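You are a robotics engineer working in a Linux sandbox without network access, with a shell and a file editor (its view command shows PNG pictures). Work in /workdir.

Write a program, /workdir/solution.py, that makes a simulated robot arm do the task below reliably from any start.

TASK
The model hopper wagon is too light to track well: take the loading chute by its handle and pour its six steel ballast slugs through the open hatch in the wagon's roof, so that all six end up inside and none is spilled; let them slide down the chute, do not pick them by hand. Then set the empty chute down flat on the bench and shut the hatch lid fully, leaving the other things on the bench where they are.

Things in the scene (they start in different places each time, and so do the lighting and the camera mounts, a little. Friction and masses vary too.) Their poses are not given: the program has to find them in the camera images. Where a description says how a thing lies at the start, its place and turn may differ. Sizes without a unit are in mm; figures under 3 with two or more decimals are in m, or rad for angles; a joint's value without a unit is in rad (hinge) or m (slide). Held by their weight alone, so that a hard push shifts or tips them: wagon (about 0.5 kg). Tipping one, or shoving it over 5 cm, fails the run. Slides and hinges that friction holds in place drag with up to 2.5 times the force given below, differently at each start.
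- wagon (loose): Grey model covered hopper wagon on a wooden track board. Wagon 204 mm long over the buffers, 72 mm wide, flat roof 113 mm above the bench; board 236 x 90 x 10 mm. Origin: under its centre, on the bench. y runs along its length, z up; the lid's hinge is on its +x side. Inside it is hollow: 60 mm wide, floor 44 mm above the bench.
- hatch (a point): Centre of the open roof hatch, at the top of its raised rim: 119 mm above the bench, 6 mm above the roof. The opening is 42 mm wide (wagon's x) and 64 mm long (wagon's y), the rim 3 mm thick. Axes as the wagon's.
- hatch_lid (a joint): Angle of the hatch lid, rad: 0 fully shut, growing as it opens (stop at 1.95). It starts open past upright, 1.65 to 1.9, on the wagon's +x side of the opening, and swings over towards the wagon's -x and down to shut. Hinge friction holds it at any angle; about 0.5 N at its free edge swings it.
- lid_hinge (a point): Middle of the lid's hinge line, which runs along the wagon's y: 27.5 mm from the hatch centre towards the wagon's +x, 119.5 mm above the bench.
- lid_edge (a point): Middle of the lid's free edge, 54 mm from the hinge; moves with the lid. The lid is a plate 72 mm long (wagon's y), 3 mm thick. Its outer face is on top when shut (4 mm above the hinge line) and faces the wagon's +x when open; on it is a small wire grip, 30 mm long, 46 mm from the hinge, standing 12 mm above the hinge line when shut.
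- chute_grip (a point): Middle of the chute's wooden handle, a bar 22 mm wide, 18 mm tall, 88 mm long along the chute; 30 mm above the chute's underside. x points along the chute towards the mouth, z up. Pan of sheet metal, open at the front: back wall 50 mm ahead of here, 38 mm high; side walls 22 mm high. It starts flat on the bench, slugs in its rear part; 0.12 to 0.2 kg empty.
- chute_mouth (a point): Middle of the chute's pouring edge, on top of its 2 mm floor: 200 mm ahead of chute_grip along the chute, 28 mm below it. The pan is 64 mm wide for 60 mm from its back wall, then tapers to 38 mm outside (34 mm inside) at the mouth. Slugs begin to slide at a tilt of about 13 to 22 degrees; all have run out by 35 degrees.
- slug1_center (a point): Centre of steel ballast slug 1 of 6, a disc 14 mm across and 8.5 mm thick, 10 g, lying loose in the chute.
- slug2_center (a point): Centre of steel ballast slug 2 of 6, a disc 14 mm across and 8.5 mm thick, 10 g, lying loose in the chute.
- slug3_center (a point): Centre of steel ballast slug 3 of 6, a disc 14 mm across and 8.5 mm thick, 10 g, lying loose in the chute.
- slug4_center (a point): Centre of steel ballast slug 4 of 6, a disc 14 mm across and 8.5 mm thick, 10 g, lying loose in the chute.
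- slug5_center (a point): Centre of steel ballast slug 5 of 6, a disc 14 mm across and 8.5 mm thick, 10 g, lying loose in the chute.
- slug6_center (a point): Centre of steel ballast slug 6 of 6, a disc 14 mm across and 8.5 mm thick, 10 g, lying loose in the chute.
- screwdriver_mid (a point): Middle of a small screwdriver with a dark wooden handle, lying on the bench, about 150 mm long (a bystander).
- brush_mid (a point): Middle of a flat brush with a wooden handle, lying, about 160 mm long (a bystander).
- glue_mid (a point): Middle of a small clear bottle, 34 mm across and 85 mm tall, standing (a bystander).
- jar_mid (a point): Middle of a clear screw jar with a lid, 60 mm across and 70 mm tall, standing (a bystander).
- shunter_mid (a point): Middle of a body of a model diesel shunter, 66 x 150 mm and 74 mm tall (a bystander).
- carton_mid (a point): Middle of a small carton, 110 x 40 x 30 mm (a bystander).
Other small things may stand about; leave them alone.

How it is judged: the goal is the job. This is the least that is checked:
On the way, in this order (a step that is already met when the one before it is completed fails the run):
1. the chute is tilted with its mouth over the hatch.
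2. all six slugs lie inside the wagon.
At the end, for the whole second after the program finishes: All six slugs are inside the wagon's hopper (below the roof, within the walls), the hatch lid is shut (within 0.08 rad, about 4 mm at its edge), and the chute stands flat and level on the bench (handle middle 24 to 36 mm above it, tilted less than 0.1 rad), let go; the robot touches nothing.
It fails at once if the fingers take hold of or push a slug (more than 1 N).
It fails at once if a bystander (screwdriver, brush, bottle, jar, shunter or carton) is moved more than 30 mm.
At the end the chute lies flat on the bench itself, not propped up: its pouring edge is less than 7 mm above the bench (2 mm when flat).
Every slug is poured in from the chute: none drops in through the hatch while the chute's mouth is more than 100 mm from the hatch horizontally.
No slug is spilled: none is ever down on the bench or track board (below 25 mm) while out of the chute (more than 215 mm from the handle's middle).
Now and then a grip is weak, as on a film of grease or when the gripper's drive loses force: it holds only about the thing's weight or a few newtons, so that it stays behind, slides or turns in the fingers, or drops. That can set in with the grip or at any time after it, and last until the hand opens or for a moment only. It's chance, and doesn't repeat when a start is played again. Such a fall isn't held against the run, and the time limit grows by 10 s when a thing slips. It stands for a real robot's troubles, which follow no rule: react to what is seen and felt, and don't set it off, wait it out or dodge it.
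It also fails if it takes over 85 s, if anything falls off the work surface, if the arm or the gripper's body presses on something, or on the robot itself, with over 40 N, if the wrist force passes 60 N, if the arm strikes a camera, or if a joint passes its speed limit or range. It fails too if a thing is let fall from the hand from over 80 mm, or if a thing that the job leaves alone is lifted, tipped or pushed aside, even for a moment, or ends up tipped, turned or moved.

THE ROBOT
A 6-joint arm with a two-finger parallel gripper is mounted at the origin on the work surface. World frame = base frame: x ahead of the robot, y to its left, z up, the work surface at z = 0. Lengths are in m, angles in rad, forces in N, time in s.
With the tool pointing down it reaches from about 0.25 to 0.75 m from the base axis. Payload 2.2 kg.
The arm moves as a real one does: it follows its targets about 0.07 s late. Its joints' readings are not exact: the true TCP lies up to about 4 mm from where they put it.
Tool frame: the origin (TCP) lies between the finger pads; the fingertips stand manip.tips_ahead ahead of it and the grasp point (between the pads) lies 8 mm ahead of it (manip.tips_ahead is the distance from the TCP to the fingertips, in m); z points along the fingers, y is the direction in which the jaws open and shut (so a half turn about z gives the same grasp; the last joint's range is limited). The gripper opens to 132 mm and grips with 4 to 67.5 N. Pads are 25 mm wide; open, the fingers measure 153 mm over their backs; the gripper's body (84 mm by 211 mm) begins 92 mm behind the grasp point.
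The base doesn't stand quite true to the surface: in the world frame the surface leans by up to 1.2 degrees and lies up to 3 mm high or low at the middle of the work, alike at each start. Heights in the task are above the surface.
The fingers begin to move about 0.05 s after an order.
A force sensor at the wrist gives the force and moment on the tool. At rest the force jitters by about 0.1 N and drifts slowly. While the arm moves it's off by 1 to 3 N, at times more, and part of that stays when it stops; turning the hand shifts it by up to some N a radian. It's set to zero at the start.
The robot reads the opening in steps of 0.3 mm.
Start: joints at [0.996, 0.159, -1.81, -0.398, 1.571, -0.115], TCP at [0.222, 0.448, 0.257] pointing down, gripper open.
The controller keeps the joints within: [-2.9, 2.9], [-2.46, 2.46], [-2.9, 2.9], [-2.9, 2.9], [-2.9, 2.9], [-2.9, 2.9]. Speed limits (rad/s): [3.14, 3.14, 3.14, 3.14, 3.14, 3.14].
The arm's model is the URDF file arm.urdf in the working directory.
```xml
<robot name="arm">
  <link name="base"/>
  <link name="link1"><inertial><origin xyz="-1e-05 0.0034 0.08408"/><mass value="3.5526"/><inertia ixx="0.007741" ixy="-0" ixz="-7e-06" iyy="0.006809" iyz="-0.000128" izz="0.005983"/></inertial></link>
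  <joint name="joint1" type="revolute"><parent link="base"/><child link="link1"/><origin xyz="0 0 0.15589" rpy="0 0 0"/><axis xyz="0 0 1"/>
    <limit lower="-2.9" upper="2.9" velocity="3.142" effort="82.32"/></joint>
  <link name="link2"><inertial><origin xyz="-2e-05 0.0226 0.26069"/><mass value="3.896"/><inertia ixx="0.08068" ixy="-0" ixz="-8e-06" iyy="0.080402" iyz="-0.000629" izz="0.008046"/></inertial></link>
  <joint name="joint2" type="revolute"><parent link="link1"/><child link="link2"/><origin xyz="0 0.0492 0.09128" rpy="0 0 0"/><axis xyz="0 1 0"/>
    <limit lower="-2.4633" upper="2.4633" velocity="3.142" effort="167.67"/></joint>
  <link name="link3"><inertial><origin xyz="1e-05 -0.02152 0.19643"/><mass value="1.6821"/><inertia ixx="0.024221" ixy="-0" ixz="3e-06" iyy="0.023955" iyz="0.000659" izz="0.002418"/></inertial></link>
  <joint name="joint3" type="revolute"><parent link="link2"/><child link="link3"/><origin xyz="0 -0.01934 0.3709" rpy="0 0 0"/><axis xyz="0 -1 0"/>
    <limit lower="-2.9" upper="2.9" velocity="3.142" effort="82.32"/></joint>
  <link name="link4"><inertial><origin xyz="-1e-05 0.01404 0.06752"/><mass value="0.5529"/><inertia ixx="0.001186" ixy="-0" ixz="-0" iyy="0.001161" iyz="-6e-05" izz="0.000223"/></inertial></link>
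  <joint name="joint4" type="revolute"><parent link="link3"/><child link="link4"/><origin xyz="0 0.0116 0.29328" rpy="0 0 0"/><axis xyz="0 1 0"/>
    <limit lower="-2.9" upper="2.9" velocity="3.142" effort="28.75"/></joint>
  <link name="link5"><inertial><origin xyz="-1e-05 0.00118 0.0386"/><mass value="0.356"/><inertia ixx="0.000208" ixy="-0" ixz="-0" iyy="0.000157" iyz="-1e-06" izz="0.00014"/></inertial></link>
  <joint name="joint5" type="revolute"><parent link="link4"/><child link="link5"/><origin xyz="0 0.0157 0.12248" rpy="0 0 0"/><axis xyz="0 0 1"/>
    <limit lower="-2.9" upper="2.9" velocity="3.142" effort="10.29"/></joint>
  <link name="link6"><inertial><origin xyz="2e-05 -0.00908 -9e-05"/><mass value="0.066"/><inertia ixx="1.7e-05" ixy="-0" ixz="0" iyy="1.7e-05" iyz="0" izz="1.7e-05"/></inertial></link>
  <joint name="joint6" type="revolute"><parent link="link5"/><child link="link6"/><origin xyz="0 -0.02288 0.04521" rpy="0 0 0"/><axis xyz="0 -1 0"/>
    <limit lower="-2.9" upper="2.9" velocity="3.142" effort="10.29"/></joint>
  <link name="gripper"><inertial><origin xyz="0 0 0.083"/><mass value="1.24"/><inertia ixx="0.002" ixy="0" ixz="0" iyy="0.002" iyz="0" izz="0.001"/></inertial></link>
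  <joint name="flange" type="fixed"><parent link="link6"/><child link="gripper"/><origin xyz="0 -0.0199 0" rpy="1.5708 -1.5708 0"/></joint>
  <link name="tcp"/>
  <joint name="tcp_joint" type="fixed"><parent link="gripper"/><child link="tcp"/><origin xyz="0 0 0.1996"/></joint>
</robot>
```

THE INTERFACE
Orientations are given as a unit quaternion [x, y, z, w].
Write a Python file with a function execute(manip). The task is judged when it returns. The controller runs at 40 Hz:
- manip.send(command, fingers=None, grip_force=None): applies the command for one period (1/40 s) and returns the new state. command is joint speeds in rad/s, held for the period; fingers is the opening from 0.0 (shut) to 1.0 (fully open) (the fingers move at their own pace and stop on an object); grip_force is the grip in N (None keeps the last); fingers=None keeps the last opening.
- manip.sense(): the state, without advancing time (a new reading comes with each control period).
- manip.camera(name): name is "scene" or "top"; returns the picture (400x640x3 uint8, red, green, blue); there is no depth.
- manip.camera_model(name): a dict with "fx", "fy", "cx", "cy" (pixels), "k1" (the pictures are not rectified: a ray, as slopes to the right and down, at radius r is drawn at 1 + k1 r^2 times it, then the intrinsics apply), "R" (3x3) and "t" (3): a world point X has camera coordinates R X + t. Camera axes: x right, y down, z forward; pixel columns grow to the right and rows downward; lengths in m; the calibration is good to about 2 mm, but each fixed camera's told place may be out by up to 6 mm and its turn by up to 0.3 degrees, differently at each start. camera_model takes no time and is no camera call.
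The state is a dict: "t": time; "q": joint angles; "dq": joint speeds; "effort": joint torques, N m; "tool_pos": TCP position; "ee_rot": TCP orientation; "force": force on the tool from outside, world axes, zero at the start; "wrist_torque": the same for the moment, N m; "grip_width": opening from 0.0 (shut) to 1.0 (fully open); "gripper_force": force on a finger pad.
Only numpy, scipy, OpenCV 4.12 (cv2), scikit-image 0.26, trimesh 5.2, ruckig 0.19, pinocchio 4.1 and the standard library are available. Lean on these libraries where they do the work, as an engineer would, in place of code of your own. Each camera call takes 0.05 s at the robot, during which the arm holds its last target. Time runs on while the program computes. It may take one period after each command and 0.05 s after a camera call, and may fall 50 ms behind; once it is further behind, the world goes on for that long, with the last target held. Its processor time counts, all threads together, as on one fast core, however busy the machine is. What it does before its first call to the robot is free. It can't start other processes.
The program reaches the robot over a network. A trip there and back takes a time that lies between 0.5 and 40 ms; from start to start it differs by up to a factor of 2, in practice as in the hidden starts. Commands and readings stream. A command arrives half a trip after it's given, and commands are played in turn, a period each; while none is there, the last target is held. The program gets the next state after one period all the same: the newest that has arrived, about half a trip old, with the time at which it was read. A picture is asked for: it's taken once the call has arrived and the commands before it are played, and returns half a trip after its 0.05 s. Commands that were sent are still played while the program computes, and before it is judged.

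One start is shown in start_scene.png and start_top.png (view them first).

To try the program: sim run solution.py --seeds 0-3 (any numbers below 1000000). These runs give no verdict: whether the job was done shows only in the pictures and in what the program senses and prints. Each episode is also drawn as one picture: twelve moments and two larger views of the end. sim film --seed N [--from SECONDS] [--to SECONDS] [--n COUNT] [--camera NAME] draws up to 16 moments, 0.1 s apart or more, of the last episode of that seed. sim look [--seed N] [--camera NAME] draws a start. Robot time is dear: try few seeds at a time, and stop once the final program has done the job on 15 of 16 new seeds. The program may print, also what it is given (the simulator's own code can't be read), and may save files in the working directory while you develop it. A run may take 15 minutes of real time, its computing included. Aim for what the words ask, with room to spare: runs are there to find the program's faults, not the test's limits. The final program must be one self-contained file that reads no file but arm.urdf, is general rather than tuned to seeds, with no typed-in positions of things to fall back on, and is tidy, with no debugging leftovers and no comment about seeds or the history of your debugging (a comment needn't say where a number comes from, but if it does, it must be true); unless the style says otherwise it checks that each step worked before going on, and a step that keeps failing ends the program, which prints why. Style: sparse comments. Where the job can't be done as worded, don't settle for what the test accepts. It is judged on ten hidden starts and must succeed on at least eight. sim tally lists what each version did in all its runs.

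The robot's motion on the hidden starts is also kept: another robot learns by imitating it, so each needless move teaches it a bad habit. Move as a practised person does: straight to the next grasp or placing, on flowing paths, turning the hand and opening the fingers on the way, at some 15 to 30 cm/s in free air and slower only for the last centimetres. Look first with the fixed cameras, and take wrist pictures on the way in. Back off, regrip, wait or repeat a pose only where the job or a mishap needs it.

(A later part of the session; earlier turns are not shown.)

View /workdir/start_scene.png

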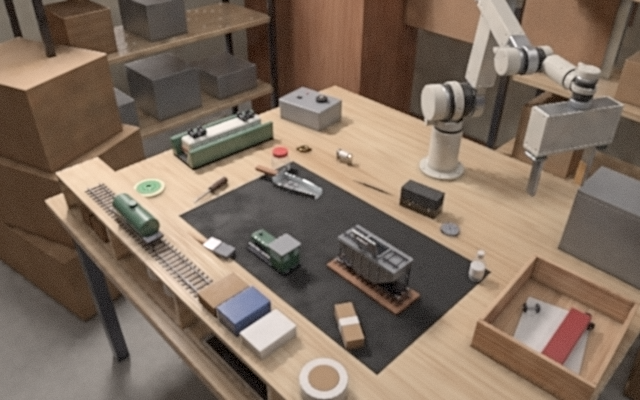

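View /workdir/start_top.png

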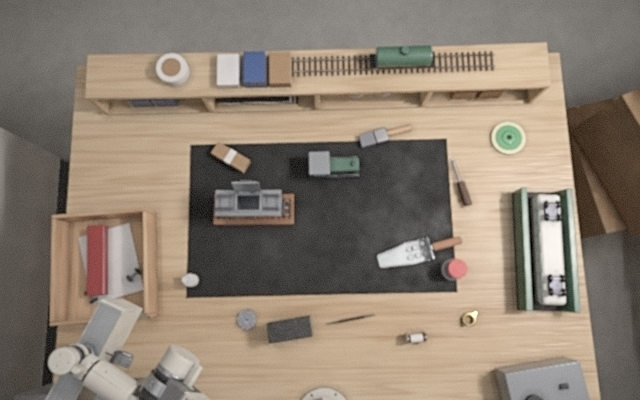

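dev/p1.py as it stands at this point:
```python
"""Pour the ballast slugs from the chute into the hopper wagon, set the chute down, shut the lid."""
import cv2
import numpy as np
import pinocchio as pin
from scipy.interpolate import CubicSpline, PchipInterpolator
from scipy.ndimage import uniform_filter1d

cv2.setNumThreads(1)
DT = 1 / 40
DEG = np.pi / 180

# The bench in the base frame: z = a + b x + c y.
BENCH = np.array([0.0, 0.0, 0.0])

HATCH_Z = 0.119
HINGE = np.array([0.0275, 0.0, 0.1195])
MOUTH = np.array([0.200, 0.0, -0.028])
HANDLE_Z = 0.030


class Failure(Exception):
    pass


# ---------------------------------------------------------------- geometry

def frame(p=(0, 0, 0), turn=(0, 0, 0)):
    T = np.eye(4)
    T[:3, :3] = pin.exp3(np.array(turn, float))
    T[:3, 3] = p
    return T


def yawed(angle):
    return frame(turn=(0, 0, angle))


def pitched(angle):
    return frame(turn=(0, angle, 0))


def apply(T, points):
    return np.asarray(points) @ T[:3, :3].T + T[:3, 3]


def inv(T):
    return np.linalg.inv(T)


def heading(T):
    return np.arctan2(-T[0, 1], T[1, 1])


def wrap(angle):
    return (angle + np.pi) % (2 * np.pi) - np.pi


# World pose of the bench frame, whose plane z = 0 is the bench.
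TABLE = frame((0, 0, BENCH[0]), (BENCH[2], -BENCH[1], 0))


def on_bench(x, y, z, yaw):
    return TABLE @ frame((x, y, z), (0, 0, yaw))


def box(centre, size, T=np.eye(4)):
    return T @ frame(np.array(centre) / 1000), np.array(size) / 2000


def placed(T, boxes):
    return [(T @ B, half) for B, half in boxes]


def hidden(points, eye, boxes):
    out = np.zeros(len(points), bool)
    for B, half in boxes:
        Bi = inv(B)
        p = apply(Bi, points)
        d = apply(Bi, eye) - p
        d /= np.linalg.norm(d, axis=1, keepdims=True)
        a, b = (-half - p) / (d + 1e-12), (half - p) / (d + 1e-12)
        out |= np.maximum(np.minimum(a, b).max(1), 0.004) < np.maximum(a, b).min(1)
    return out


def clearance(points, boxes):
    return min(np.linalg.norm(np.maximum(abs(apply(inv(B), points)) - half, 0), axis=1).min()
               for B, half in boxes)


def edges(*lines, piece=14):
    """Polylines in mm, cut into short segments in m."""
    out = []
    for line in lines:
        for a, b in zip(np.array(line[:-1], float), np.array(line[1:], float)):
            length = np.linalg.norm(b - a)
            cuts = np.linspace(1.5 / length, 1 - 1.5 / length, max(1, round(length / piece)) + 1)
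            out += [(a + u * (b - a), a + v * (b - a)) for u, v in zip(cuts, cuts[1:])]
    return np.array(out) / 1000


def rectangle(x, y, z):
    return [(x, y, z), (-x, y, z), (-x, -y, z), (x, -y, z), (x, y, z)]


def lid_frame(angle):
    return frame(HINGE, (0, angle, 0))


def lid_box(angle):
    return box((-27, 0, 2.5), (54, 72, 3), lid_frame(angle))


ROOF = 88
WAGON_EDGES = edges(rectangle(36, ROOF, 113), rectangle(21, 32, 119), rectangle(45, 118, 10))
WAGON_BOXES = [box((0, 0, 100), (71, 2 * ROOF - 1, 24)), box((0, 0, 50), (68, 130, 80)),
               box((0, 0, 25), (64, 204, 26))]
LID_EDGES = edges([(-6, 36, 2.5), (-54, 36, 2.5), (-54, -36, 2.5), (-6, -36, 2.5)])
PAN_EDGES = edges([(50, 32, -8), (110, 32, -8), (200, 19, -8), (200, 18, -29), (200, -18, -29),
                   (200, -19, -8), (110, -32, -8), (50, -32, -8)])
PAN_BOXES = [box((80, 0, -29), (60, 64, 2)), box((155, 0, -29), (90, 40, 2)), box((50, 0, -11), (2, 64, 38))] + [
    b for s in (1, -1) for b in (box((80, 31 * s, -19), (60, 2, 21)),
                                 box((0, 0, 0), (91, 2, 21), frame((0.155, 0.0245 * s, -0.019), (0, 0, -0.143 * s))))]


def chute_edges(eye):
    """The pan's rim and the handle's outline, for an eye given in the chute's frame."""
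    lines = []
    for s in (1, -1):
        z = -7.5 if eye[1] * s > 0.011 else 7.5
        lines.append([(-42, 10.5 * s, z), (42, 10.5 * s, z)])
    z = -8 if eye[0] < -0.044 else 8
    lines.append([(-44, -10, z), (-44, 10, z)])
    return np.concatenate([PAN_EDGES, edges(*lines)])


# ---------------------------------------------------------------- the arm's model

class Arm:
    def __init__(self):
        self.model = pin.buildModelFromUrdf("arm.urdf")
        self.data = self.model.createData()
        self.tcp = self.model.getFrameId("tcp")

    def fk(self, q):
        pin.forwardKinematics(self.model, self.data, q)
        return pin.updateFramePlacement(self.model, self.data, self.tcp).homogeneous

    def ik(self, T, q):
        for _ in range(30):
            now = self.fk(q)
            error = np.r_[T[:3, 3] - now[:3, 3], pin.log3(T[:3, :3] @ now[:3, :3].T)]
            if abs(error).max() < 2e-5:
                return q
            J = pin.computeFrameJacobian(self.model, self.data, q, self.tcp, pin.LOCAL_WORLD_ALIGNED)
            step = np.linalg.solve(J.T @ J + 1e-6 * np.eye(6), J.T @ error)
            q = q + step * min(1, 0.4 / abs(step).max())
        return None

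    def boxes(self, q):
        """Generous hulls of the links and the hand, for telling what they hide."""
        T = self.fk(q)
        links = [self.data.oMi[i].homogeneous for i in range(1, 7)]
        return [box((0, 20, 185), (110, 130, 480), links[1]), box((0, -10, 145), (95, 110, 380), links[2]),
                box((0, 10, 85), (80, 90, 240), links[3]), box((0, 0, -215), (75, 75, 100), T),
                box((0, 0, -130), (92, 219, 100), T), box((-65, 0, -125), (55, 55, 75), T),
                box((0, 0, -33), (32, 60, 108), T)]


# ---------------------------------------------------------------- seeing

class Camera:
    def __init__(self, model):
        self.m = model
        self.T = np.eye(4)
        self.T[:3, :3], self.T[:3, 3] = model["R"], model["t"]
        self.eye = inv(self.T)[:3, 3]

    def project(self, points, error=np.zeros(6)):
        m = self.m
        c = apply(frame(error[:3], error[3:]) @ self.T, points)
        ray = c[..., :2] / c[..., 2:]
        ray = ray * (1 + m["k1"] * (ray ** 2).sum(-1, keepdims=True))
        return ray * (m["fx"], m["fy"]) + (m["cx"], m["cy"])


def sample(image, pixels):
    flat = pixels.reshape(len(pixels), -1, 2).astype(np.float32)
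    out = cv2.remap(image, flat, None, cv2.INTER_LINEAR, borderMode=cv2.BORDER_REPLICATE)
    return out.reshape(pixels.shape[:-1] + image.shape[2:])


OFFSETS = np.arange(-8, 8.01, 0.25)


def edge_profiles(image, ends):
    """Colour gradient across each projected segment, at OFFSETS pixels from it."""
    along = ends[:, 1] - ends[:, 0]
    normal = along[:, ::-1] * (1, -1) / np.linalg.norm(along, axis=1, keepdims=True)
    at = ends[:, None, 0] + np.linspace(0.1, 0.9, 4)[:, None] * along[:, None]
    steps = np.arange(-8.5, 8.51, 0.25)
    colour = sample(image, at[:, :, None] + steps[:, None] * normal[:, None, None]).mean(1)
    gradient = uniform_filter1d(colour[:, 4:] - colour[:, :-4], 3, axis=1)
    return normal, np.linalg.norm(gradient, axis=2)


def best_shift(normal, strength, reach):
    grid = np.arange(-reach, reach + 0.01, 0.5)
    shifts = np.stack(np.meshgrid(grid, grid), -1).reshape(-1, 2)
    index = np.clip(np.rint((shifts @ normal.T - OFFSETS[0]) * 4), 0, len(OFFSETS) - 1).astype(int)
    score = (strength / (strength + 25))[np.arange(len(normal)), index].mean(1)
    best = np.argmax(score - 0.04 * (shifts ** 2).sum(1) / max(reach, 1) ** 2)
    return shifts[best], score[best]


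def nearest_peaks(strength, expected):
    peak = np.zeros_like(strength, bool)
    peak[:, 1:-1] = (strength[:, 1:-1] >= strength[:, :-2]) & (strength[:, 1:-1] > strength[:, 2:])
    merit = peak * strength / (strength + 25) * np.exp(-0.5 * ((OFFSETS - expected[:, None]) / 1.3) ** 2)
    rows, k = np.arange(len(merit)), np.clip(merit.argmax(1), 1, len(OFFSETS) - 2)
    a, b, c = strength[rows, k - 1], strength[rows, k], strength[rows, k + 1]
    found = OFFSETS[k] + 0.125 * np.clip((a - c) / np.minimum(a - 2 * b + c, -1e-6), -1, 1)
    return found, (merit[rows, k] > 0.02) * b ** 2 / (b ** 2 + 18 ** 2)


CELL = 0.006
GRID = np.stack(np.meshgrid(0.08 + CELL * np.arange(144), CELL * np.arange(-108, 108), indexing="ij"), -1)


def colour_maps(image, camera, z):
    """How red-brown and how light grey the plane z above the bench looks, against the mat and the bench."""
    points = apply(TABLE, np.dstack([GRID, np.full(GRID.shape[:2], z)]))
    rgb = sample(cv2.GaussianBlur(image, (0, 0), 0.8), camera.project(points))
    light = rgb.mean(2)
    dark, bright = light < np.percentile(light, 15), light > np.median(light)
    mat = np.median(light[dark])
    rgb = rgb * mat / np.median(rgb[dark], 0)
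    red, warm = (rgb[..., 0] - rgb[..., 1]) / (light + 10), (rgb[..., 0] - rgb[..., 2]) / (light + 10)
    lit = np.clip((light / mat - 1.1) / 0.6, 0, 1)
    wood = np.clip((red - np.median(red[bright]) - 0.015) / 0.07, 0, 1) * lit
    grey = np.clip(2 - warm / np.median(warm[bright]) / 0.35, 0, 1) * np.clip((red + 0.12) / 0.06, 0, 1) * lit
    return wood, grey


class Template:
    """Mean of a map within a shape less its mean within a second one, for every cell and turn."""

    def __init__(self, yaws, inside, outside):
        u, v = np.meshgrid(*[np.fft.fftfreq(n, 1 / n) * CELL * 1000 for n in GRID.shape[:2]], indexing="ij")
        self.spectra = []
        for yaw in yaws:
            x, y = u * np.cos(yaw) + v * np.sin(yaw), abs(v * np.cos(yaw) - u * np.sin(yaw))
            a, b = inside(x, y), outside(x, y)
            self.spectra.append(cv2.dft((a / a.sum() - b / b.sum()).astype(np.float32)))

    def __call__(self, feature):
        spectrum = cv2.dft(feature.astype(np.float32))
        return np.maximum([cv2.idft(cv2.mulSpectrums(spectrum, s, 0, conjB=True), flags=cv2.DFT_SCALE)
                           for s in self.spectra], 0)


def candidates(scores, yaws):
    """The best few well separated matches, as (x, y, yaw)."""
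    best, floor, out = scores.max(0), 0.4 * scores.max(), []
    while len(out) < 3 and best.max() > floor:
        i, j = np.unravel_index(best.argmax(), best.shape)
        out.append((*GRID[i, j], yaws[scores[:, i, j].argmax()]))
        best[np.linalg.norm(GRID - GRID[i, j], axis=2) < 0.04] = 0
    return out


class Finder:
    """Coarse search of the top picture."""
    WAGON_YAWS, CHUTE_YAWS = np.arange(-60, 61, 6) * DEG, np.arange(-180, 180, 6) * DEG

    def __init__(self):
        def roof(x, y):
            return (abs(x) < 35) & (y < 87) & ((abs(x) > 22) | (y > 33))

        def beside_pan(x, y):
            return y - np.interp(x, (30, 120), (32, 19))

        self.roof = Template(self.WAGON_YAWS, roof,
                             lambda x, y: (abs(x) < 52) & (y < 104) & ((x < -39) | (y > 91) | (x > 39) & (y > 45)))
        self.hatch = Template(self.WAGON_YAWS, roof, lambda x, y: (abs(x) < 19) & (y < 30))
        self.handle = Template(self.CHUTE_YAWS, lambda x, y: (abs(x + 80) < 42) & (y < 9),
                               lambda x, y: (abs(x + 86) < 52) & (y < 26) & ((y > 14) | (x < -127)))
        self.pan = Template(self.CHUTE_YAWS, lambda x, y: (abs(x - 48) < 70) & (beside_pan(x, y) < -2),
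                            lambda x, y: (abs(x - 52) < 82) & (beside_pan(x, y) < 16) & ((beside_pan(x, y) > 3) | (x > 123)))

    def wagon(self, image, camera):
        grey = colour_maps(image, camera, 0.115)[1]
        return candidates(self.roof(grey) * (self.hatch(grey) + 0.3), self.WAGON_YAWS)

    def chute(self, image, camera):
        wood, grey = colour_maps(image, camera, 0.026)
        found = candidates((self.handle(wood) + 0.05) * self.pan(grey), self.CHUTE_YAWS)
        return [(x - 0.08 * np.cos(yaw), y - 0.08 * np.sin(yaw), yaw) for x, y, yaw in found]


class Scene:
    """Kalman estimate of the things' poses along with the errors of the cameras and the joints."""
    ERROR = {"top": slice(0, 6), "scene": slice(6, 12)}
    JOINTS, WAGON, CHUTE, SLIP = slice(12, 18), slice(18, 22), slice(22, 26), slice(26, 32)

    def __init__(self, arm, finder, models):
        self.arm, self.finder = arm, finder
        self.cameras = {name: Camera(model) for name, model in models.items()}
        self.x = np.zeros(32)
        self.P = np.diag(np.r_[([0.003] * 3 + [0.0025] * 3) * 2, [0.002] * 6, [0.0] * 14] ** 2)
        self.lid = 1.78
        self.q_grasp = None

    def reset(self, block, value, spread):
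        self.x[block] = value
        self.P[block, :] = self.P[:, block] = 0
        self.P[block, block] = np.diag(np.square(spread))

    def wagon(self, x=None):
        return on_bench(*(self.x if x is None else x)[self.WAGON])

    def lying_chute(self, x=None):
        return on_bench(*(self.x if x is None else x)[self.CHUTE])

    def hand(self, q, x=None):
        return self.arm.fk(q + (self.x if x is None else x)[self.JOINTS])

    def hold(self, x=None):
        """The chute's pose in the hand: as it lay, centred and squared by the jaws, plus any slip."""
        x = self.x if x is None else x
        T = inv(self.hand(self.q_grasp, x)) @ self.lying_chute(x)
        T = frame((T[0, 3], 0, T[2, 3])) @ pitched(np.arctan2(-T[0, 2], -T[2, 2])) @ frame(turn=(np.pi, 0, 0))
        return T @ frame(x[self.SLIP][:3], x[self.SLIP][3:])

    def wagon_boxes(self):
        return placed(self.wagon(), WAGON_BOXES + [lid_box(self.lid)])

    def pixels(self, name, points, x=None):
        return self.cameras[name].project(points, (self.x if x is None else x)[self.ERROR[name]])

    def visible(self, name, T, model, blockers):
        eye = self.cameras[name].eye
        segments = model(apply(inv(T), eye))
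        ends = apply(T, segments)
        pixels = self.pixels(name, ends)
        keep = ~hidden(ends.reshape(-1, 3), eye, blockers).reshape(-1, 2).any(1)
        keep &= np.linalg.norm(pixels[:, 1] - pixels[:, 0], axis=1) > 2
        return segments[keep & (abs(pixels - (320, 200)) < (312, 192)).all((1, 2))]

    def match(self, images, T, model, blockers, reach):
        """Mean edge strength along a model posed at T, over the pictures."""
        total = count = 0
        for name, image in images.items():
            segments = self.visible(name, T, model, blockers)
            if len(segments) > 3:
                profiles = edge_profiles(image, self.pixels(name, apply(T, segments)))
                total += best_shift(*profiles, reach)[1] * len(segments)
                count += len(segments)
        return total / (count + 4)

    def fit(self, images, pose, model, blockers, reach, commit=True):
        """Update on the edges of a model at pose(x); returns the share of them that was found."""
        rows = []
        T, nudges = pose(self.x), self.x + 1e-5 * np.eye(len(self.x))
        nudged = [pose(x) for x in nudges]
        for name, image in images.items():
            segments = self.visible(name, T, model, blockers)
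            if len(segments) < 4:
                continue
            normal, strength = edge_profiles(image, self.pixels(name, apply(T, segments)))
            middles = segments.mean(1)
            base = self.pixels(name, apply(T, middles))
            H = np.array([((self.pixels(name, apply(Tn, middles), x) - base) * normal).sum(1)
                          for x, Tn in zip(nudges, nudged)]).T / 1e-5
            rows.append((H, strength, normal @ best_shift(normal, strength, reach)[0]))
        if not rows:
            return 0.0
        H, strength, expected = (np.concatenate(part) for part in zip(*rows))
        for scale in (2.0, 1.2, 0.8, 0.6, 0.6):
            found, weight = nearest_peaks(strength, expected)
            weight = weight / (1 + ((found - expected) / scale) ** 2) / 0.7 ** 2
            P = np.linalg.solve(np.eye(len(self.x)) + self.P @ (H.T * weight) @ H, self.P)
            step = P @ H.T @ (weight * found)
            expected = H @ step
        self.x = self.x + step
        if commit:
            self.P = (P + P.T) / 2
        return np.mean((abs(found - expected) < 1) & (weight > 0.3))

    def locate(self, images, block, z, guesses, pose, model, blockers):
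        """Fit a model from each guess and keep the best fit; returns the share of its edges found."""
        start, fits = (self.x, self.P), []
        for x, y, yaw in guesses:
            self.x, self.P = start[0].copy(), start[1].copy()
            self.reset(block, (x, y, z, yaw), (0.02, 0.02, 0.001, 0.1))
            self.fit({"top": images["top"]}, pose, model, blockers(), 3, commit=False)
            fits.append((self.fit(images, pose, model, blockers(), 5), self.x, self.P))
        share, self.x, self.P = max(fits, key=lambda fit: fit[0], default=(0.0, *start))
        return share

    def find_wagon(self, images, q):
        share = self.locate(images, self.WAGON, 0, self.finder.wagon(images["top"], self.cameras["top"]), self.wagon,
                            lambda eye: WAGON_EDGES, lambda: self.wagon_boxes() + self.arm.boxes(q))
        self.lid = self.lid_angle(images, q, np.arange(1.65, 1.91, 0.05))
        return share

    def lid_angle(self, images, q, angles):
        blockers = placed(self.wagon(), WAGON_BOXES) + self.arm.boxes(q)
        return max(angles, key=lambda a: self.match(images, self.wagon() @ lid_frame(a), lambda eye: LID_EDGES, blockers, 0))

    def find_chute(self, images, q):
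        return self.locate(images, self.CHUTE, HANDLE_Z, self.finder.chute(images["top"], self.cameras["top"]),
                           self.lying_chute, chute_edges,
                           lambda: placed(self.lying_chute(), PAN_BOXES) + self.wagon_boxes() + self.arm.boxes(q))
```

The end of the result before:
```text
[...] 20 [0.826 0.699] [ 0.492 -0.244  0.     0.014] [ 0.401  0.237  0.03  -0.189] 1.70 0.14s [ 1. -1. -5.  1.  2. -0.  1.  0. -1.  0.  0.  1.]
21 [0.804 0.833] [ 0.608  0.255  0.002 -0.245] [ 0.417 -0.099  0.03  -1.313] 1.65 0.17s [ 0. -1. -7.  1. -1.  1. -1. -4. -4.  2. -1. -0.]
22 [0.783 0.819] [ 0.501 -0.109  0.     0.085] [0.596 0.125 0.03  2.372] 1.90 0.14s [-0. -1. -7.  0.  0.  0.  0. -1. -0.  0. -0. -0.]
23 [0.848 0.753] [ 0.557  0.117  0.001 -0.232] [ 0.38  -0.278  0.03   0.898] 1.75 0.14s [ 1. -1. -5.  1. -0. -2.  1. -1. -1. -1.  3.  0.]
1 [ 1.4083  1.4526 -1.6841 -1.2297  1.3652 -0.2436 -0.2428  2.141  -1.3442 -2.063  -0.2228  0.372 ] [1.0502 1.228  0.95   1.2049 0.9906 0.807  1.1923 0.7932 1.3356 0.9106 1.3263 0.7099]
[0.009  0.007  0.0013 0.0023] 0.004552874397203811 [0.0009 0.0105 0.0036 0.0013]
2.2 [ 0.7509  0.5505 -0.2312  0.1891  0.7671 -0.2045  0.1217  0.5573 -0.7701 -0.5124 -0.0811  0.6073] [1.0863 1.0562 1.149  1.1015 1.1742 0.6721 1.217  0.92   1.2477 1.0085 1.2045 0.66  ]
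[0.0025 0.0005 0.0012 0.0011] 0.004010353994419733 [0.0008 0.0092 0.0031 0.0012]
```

```bash
cd /workdir; python - <<'E'
s=open('dev/p1.py').read()
s=s.replace('''    colour = sample(image, at[:, :, None] + steps[:, None] * normal[:, None, None]).mean(1)
    gradient = uniform_filter1d(colour[:, 4:] - colour[:, :-4], 3, axis=1)
    return normal, np.linalg.norm(gradient, axis=2)
''','''    colour = sample(image, at[:, :, None] + steps[:, None] * normal[:, None, None]).mean(1)
    # Blur is symmetric in linear light, so edges are located there and scaled back to grey levels.
    linear = (colour / 255) ** 2.2
    slope = 2.2 / 255 * (linear[:, 18:-18].mean((1, 2)) + 0.005) ** (1.2 / 2.2)
    gradient = uniform_filter1d(linear[:, 4:] - linear[:, :-4], 3, axis=1)
    return normal, np.linalg.norm(gradient, axis=2) / slope[:, None]
''')
s=s.replace("BENCH = np.array([0.0, 0.0, 0.0])","BENCH = np.array([0.002, 0.0, 0.0])")
s=s.replace('''        T = frame((T[0, 3], 0, T[2, 3])) @ pitched(np.arctan2(-T[0, 2], -T[2, 2])) @ frame(turn=(np.pi, 0, 0))
''','''        T = (frame((T[0, 3], 0, T[2, 3]), (0, np.arctan2(-T[0, 2], -T[2, 2]), 0))
             @ DOWN @ yawed(0 if T[0, 0] > 0 else np.pi))
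''')
s=s.replace('''def on_bench(x, y, z, yaw):
    return TABLE @ frame((x, y, z), (0, 0, yaw))
''','''DOWN = frame(turn=(np.pi, 0, 0))


def on_bench(x, y, z, yaw, pitch=0.0):
    cy, sy, cp, sp = np.cos(yaw), np.sin(yaw), np.cos(pitch), np.sin(pitch)
    return TABLE @ np.array([[cy * cp, -sy, cy * sp, x], [sy * cp, cy, sy * sp, y], [-sp, 0, cp, z], [0, 0, 0, 1]])


def coordinates(T):
    """The inverse of on_bench, dropping any roll."""
    T = inv(TABLE) @ T
    return np.r_[T[:3, 3], np.arctan2(-T[0, 1], T[1, 1]), np.arctan2(-T[2, 0], T[2, 2])]
''').replace('''def heading(T):
    return np.arctan2(-T[0, 1], T[1, 1])


''','').replace("from scipy.interpolate import CubicSpline, PchipInterpolator\n","").replace("BENCH[1], 0))\n\n\nDOWN","BENCH[1], 0))\nDOWN")
s=s.replace('''    def boxes(self, q):''','''    def reach(self, T):
        """Elbow-up joints for a hand pose, or None if it is not comfortably in reach."""
        base = np.arctan2(T[1, 3], T[0, 3]) - 0.12
        q = self.ik(T, np.array([base, 0.4, -1.7, -0.5, np.pi / 2, base - np.arctan2(T[0, 1], -T[1, 1])]))
        if q is not None:
            q[5] = wrap(q[5])
        return q if q is not None and comfortable(q) and np.hypot(T[0, 3], T[1, 3]) > 0.245 else None

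    def boxes(self, q):''')
s=s.replace('''class Arm:''','''def comfortable(q):
    return bool(np.all((q > (-2.8, -1.2, -2.7, -2.8, 0.3, -2.84)) & (q < (2.8, 1.6, -0.4, 2.8, 2.8, 2.84))))


class Arm:''')
open('dev/p1.py','w').write(s)
E
cat > dev/p2.py <<'E'


# ---------------------------------------------------------------- paths

def lattice(xs, ys, zs):
    return np.array(np.meshgrid(xs, ys, zs), float).reshape(3, -1).T / 1000


HAND_POINTS = np.vstack([lattice((-13, 13), (-39, 0, 39), (19, -20, -55)),
                         lattice((-42, -14, 14, 42), np.linspace(-106, 106, 9), (-84, -115)),
                         lattice((-90,), (-25, 25), (-90,))])
CHUTE_POINTS = np.vstack([lattice((-44, 0), (-11, 11), (-9,)), lattice((50, 80, 110), (-32, 0, 32), (-30, -8)),
                          lattice((140, 170), (-26, 0, 26), (-30,)), lattice((200,), (-19, 0, 19), (-30, -8))])
CLUTTER_Z = 0.095
SPEED, TURN_SPEED = 0.21, 1.25
XY_YAW_PITCH, UP = np.array([1, 1, 0, 1, 1]), np.array([0, 0, 1, 0, 0])


def ease(u):
    """0 to 1 with a steady middle third."""
    def ramp(w):
        w = np.clip(3 * w, 0, None)
        return np.where(w < 1, w / 2 - np.sin(np.pi * w) / (2 * np.pi), w - 0.5) / 2
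    u = np.clip(u, 0, 1)
    return np.where(u < 0.5, ramp(u), 1 - ramp(1 - u))


def blend(start, legs):
    """Coordinates at each period, summing overlapping legs of (start time, duration, change)."""
    t = np.arange(0, max(begin + span for begin, span, _ in legs) + DT, DT)
    return start + sum(ease((t - begin) / span)[:, None] * change for begin, span, change in legs)


def travel_time(distance):
    return max(abs(distance) / SPEED, 2.1 * np.sqrt(abs(distance)), 0.1)


def transfer(start, goal, points, obstacles, creep=0.0, margin=0.016):
    """The quickest up, over and down path on which the carried points clear the wagon and the clutter."""
    change = goal - start
    across = max(travel_time(np.hypot(*change[:2])), abs(change[3]) / TURN_SPEED + 0.3, abs(change[4]) / 0.6)
    ends = [apply(on_bench(*v), points) for v in (start, goal)]
    margin = min(margin, *(clearance(p, obstacles) - 0.002 for p in ends))
    options = []
    for top in sorted({max(start[2], goal[2], z) for z in (0.14, 0.165, 0.19, 0.215, 0.24, 0.27)}):
        rise, fall = top - start[2], top - goal[2] - creep
        up, down = travel_time(rise), travel_time(fall)
        for lead in (0.0, 0.3, 0.6) if rise > 0.005 else (0.0,):
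            for trail in (0.0, 0.25, 0.5, 0.75) if fall > 0.005 else (0.0,):
                sink = max(lead * up + across - (1 - trail) * down, 0.8 * up)
                legs = [(0, up, rise * UP), (lead * up, across, change * XY_YAW_PITCH), (sink, down, -fall * UP)]
                if creep:
                    legs.append((sink + down - 0.35, 0.7, -creep * UP))
                options.append((sink + down + 3 * top, legs))
    for _, legs in sorted(options, key=lambda option: option[0]):
        path = blend(start, legs)
        swept = np.array([apply(on_bench(*v), points) for v in path[::3]])
        astray = np.minimum(*(np.linalg.norm((swept - p)[..., :2], axis=2) for p in ends))
        radius = np.hypot(swept[..., 0], swept[..., 1])
        if radius.min() < 0.14 or radius.max() > 0.86:
            return None
        if not np.any((swept[..., 2] < CLUTTER_Z) & (astray > 0.006)) and clearance(swept.reshape(-1, 3), obstacles) >= margin:
            return path
    return None


def unwrapped(v, offset, q):
    """Coordinates whose yaw counts the turns as the last joint does at q."""
    hand_yaw = q[0] - q[5] + (0 if offset[0, 0] > 0 else np.pi)
    return np.r_[v[:3], hand_yaw + wrap(v[3] - hand_yaw), v[4]]


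# ---------------------------------------------------------------- the job

OPENING = 0.132
GRIP_FORCE = 60.0
POUR_BACK, POUR_HEIGHT, HOVER_HEIGHT = 0.012, 0.007, 0.022
HOVER_TILT, FULL_TILT = 4 * DEG, 38 * DEG
LID_TILT = 15 * DEG
# From the fingertips' inner corner, which pushes the lid, to the hand.
CORNER = DOWN @ frame((0.0125, 0, -0.019))


class Job:
    def __init__(self, manip):
        self.manip, self.arm, finder = manip, Arm(), Finder()
        self.scene = Scene(self.arm, finder, {name: manip.camera_model(name) for name in Scene.ERROR})
        self.state = manip.sense()
        self.target = np.array(self.state["q"])

    # -- moving

    def step(self, q=None, **hand):
        speed = np.zeros(6) if q is None else np.clip((q - self.target) / DT, -2.6, 2.6)
        self.target = self.target + speed * DT
        self.state = self.manip.send(speed, **hand)

    def wait(self, seconds, **hand):
        for _ in range(round(seconds / DT)):
            self.step(**hand)

    def here(self, offset):
        return unwrapped(coordinates(self.scene.hand(self.target) @ inv(offset)), offset, self.target)

    def follow(self, path, offset, stop=None, **hand):
        """Move the hand along on_bench(v) @ offset; False if stop() ended it early."""
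        bias = self.scene.x[Scene.JOINTS]
        q, lag = self.target + bias, None
        for k, v in enumerate(path):
            q = self.arm.ik(on_bench(*v) @ offset, q)
            if q is None or abs(q).max() > 2.88:
                raise Failure("the path leaves the arm's reach")
            if lag is None:
                lag = self.target + bias - q
                continue
            self.step(q - bias + lag * (1 - ease(k / min(20, len(path) - 1))), **hand)
            if stop and stop():
                return False
        return True

    def pushed(self, limit):
        rest = np.array(self.state["force"])
        return lambda: np.linalg.norm(self.state["force"] - rest) > limit

    def route(self, start, goal, offset, carrying=False, **options):
        q = self.arm.reach(on_bench(*goal) @ offset)
        if q is None:
            return None
        points = apply(offset, HAND_POINTS)
        points = np.vstack([points, CHUTE_POINTS]) if carrying else points
        return transfer(start, unwrapped(goal, offset, q), points, self.scene.wagon_boxes(), **options)

    def look(self):
        images = {name: self.manip.camera(name).astype(np.float32) for name in Scene.ERROR}
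        self.step()
        return images, np.array(self.state["q"])

    # -- planning

    def mouth_at_hatch(self, side, height, tilt):
        """Coordinates of the mouth when pouring along a heading `side` off the wagon's x."""
        return coordinates(self.scene.wagon() @ yawed(side) @ frame((-POUR_BACK, 0, HATCH_Z + height), (0, tilt, 0)))

    def route_to_hatch(self, start, side, offset):
        goal = coordinates(on_bench(*self.mouth_at_hatch(side, HOVER_HEIGHT, HOVER_TILT)) @ frame(-MOUTH))
        return self.route(start, goal, offset, carrying=True)

    def plan_grasp(self):
        """The grasp and the side to pour from that need the least motion."""
        chute, options = coordinates(self.scene.lying_chute()), []
        obstacles = self.scene.wagon_boxes()
        grasps = [frame((along, 0, 0), (0, lean * DEG, 0)) @ DOWN @ frame((0, 0, -0.008))
                  for along, lean in ((0.014, 0), (0, 0), (0.018, 15), (0.008, -15), (-0.015, 0), (-0.015, -25))]
        room = [min(clearance(apply(on_bench(*chute) @ g, HAND_POINTS), obstacles), 0.018) for g in grasps]
        for offset in (grasps[np.argmax(room)] @ yawed(flip) for flip in (0, np.pi)):
            q0 = self.arm.reach(on_bench(*chute) @ offset)
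            for side, penalty in SIDES if q0 is not None else ():
                q1, q2 = (self.arm.reach(on_bench(*self.mouth_at_hatch(side * DEG, 0.015, tilt)) @ frame(-MOUTH) @ offset)
                          for tilt in (HOVER_TILT, FULL_TILT + 8 * DEG))
                if q1 is not None and q2 is not None and abs(q2[5] - q1[5]) < 1.5:
                    turns = [abs(a[0] - a[5] - b[0] + b[5]) for a, b in ((self.target, q0), (q0, q1))]
                    way = np.linalg.norm(self.arm.fk(q1)[:2, 3] - chute[:2])
                    cost = 0.3 * turns[0] + 2 * max(turns[1] / TURN_SPEED, way / SPEED) + penalty
                    options.append((cost, offset, side * DEG, q0))
        for _, offset, side, q0 in sorted(options, key=lambda option: option[0]):
            if self.route_to_hatch(unwrapped(chute, offset, q0), side, offset) is not None:
                return offset, side
        raise Failure("no way to bring the chute to the hatch")

    # -- the steps

    def survey(self):
        for _ in range(3):
            images, q = self.look()
            if self.scene.find_wagon(images, q) > 0.55 and self.scene.find_chute(images, q) > 0.5:
                return
        raise Failure("cannot find the wagon and the chute in the pictures")

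    def grasp(self):
        scene = self.scene
        offset, self.side = self.plan_grasp()
        goal = coordinates(scene.lying_chute() @ offset @ DOWN)
        path = self.route(self.here(DOWN), goal, DOWN, creep=0.012)
        self.follow(path, DOWN, self.pushed(12), fingers=0.056 / OPENING)
        self.wait(0.05)
        for _ in range(40):
            self.step(fingers=0.0, grip_force=GRIP_FORCE)
            if self.state["gripper_force"] > 0.6 * GRIP_FORCE:
                break
        images, q = self.look()
        self.home = self.target.copy()
        scene.q_grasp = q
        scene.reset(Scene.SLIP, 0, (0.001, 0.0005, 0.0005, 0.005, 0.004, 0.004))
        print("grasp", self.state["t"], self.state["grip_width"] * OPENING, self.side / DEG, self.sight(images, q))

    def sight(self, images, q):
        scene = self.scene

        def pose(x):
            return scene.hand(q, x) @ scene.hold(x)

        before = apply(pose(scene.x), MOUTH) - apply(scene.wagon(), (0, 0, 0))
        share = scene.fit(images, pose, chute_edges, placed(pose(scene.x), PAN_BOXES) + scene.wagon_boxes() + self.arm.boxes(q), 4)
        return share, ((apply(pose(scene.x), MOUTH) - apply(scene.wagon(), (0, 0, 0)) - before) * 1000).round(1), (scene.x[Scene.SLIP] * 1000).round(1)

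    def carry(self):
        offset = inv(self.scene.hold())
        self.follow(self.route_to_hatch(self.here(offset), self.side, offset), offset)
        self.wait(0.1)
        self.scene.P[Scene.SLIP, Scene.SLIP] += np.diag(np.square((0.001, 0, 0.0005, 0, 0.01, 0)))
        print("hover", self.state["t"], self.sight(*self.look()))

    def pour(self):
        offset = frame(-MOUTH) @ inv(self.scene.hold())
        start = self.here(offset)
        change = self.mouth_at_hatch(self.side, POUR_HEIGHT, 11 * DEG) - start
        change[3] = wrap(change[3])
        tilt = np.array([0, 0, 0, 0, 1])
        self.follow(blend(start, [(0, 0.7, change), (0.2, 2.6, 17 * DEG * tilt), (2.0, 1.0, (FULL_TILT - 28 * DEG) * tilt)]), offset)
        self.wait(0.3)
        print("poured", self.state["t"], self.sight(*self.look()))
        start = self.here(offset)
        change = self.mouth_at_hatch(self.side, HOVER_HEIGHT, HOVER_TILT) - start
        change[3] = wrap(change[3])
        self.follow(blend(start, [(0, 1.0, change)]), offset)
        self.wait(0.1)
        print("back", self.state["t"], self.sight(*self.look()))

    def set_down(self):
        offset = inv(self.scene.hold())
        goal = coordinates(self.scene.hand(self.home) @ inv(offset))
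        goal[2], goal[4] = HANDLE_Z + 0.003, 0
        self.follow(self.route(self.here(offset), goal, offset, carrying=True, creep=0.01), offset)
        start = self.here(offset)
        self.follow([start - UP * 0.008 * DT * k for k in range(50)], offset, self.pushed(4))
        print("down", self.state["t"], self.here(offset), self.arm.fk(self.state["q"])[:3, 3], self.arm.fk(self.home)[:3, 3])
        self.wait(0.35, fingers=0.046 / OPENING)

    def corner_on_lid(self, angle):
        """Coordinates of the fingertips' corner pushing the lid at an angle, creeping towards the hinge."""
        square = np.pi / 2 - LID_TILT
        if angle > square:
            p = apply(lid_frame(angle), (-0.054, 0, 0.004)) - 0.011 * np.array([-np.sin(LID_TILT), 0, np.cos(LID_TILT)])
        else:
            p = apply(lid_frame(angle), (-np.interp(angle, (0, square), (0.034, 0.043)), 0, 0.004))
        return coordinates(self.scene.wagon() @ frame(p, (0, -LID_TILT, 0)))

    def shut_lid(self):
        scene = self.scene
        first = scene.lid + 0.3
        path = self.route(self.here(CORNER), self.corner_on_lid(first), CORNER, margin=0.012)
        arc = np.array([self.corner_on_lid(a) for a in first + (0.18 - first) * ease(np.linspace(0, 1, 56))])
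        arc[:, 3] = path[-1, 3]
        self.follow(np.vstack([path, arc]), CORNER, self.pushed(12), fingers=0.042 / OPENING)
        start = self.here(CORNER)
        self.follow([start - UP * 0.01 * DT * k for k in range(60)], CORNER, self.pushed(4))
        print("lid", self.state["t"], self.here(CORNER), coordinates(scene.hand(self.state["q"]) @ inv(CORNER)))
        start = self.here(CORNER)
        away = -0.07 * np.r_[np.cos(start[3]), np.sin(start[3]), 0, 0, 0]
        self.follow(blend(start, [(0, 0.6, 0.06 * UP), (0.2, 0.6, away)]), CORNER)
        self.wait(0.1)
        images, q = self.look()
        print("lid seen", scene.lid_angle(images, q, np.arange(0, 1.95, 0.1)))

    def run(self):
        self.survey()
        self.grasp()
        self.carry()
        self.pour()
        self.set_down()
        self.shut_lid()


SIDES = ((0, 0), (-15, 0.7), (15, 0.7), (-85, 2.5), (85, 2.5))


def execute(manip):
    try:
        Job(manip).run()
    except Failure as failure:
        print("Stopped:", failure)
E
sed -i 's/offset = frame(-MOUTH) @ inv(self.scene.hold())/offset = frame(-MOUTH) @ inv(self.scene.hold())/' dev/p2.py
cat > dev/wrap.py <<'E'


_execute = execute
def execute(manip):
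    import pickle, hashlib, traceback
    class W:
        tips_ahead = manip.tips_ahead
        def __init__(s): s.log=[]; s.pics=[]; s.models={}
        def send(s,c,**k):
            st=manip.send(c,**k); s.log.append((np.array(c),k,st)); return st
        def sense(s): return manip.sense()
        def camera(s,n):
            im=manip.camera(n); sc=_J[0].scene
            s.pics.append((len(s.log),n,im,sc.x.copy(),sc.P.copy(),sc.q_grasp,sc.lid)); return im
        def camera_model(s,n): s.models[n]=manip.camera_model(n); return s.models[n]
    w=W(); _J=[]
    init=Job.__init__
    def ini(self,m): _J.append(self); init(self,m)
    Job.__init__=ini
    try: _execute(w)
    except Exception: print(traceback.format_exc())
    f='data/log_%s.pkl'%hashlib.md5(w.pics[0][2].tobytes()).hexdigest()[:8]
    pickle.dump(dict(log=w.log,pics=w.pics,models=w.models,x=_J[0].scene.x),open(f,'wb')); print(f)
E
cat > dev/run.sh <<'E'
cat solution.py dev/wrap.py > dev/logged.py
sim run dev/logged.py --seeds $1 | awk '/^seed/{s=$2; sub(":","",s)} /data\/log_/{system("mv "$1" data/r"s".pkl"); next} {print}'
E
cat > dev/fake.py <<'E'
# kinematic dry run: planning only
import sys,pickle,time,numpy as np
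sys.path.insert(0,'.'); import solution as S
class M:
    tips_ahead=.019
    def __init__(s,d): s.d=d; s.q=np.array([0.996,0.159,-1.81,-0.398,1.571,-0.115]); s.t=0; s.v=[]; s.qs=[]
    def sense(s): return dict(t=s.t,q=s.q.copy(),force=np.zeros(3),wrist_torque=np.zeros(3),grip_width=22/132,gripper_force=60)
    def send(s,c,**k): s.q=s.q+c/40; s.t+=1/40; s.v.append(c); s.qs.append(s.q); return s.sense()
    def camera(s,n): return s.d[n][0][0]
    def camera_model(s,n): return s.d[n][1]
S.Job.sight=lambda *a:0
S.print=lambda *a:None
np.set_printoptions(precision=2,suppress=True,linewidth=200)
for k in range(24):
    m=M(pickle.load(open(f'data/s{k}.pkl','rb'))); j=S.Job(m); T=[];C=[]
    try:
        for f in (j.survey,j.grasp,j.carry,j.pour,j.set_down,j.shut_lid):
            t=time.time(); f(); T.append(m.t); C.append(time.time()-t)
    except Exception as e: print(k,f.__name__,repr(e)); continue
    print(k,'side',round(j.side/S.DEG),'flip',j.scene.hold()[0,0].round(2),np.diff(T),np.array(C),np.abs(m.v).max(0),(np.abs(np.diff(m.v,axis=0)).max()*40).round(1))
E
cat dev/p1.py dev/p2.py > solution.py; OMP_NUM_THREADS=1 python dev/fake.py
```

```text
0 side 85 flip -1.0 [4.15 2.05 4.45 3.8  5.17] [0.4  0.06 0.03 0.03 0.04 0.08] [0.73 0.79 0.86 1.1  0.87 1.57] 5.7
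1 side -85 flip -1.0 [2.87 1.63 4.45 3.33 5.57] [0.18 0.05 0.03 0.03 0.03 0.09] [0.59 0.74 1.14 1.38 0.77 1.63] 8.1
2 side 85 flip 1.0 [3.47 2.13 4.45 3.78 5.82] [0.14 0.07 0.05 0.03 0.06 0.1 ] [0.81 0.89 1.37 1.53 0.79 1.28] 8.0
3 side 85 flip 0.97 [3.55 2.25 4.45 3.98 6.27] [0.17 0.08 0.05 0.03 0.05 0.1 ] [0.59 0.7  0.53 1.13 0.94 1.4 ] 4.9
4 side 0 flip 1.0 [3.92 2.   4.45 3.75 5.62] [0.25 0.07 0.03 0.03 0.04 0.09] [0.71 0.86 1.64 1.76 0.27 1.32] 8.7
5 side -85 flip -1.0 [2.47 2.25 4.45 4.05 6.87] [0.17 0.05 0.04 0.06 0.08 0.13] [0.57 0.72 0.83 1.22 0.83 1.3 ] 6.3
6 side 85 flip 1.0 [4.2  1.68 4.45 3.4  5.87] [0.15 0.08 0.04 0.03 0.07 0.09] [0.7  0.91 1.05 1.27 0.83 2.03] 8.0
7 side 0 flip 1.0 [2.27 2.02 4.45 3.83 5.7 ] [0.15 0.05 0.03 0.03 0.04 0.09] [0.83 0.97 1.34 1.45 0.16 1.19] 8.3
8 side -85 flip -1.0 [3.4  2.88 4.45 4.63 6.02] [0.15 0.06 0.03 0.03 0.04 0.11] [0.86 1.07 0.96 1.43 0.91 1.85] 6.8
9 side -85 flip -1.0 [2.6  2.   4.45 3.7  6.22] [0.2  0.05 0.03 0.03 0.04 0.09] [0.64 0.68 1.14 1.47 0.71 1.98] 7.2
10 side 85 flip 1.0 [4.2  1.78 4.45 3.48 6.45] [0.14 0.06 0.03 0.03 0.03 0.1 ] [0.91 0.77 0.96 1.25 0.84 1.52] 6.5
11 side 0 flip 1.0 [4.42 3.1  4.45 4.83 5.87] [0.13 0.08 0.06 0.03 0.07 0.09] [0.8  0.83 1.26 1.52 0.42 2.08] 7.7
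12 side 15 flip 1.0 [2.82 2.4  4.45 4.15 6.3 ] [0.14 0.05 0.03 0.03 0.04 0.1 ] [0.67 0.95 1.88 1.81 0.33 1.44] 9.9
13 side -85 flip -1.0 [2.97 1.48 4.45 3.18 5.7 ] [0.19 0.05 0.02 0.03 0.03 0.08] [0.6  0.68 0.78 0.84 0.89 0.93] 6.8
14 side 15 flip 1.0 [3.6  2.5  4.45 4.25 5.72] [0.11 0.07 0.03 0.03 0.04 0.08] [0.66 0.57 1.32 1.52 0.77 1.23] 7.7
15 side 0 flip 1.0 [4.5  3.65 4.45 5.37 6.8 ] [0.15 0.09 0.07 0.03 0.07 0.1 ] [0.95 0.71 1.21 1.51 0.55 1.41] 7.2
16 side -85 flip -1.0 [3.25 1.63 4.45 3.33 5.95] [0.12 0.06 0.03 0.03 0.03 0.09] [0.63 0.6  0.97 1.3  0.82 1.2 ] 6.8
17 side 0 flip 1.0 [3.8  1.78 4.45 3.5  5.52] [0.18 0.06 0.03 0.03 0.04 0.09] [0.91 1.09 1.47 1.67 0.18 1.14] 8.5
18 side 85 flip 1.0 [2.57 3.03 4.45 4.78 5.97] [0.17 0.05 0.03 0.03 0.04 0.1 ] [0.65 0.69 0.61 0.94 0.91 1.11] 5.6
19 side 0 flip 1.0 [2.62 1.95 4.45 3.73 5.55] [0.13 0.05 0.03 0.03 0.03 0.09] [0.82 1.02 1.36 1.48 0.16 1.06] 8.2
20 side 0 flip 1.0 [2.07 2.75 4.45 4.5  6.47] [0.14 0.04 0.03 0.03 0.04 0.1 ] [0.87 0.88 1.43 1.55 0.53 1.01] 7.4
21 side -15 flip -1.0 [3.52 2.55 4.45 4.3  6.15] [0.17 0.06 0.03 0.03 0.04 0.1 ] [0.89 1.03 1.41 1.62 0.69 2.02] 8.2
22 side 0 flip 1.0 [3.   2.5  4.45 4.25 6.17] [0.14 0.05 0.03 0.03 0.04 0.09] [0.65 0.85 1.42 1.56 0.39 1.47] 7.7
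23 side 0 flip 1.0 [4.2  2.5  4.45 4.25 6.2 ] [0.15 0.06 0.03 0.03 0.04 0.1 ] [1.   0.89 1.56 1.72 0.33 1.56] 8.4
```

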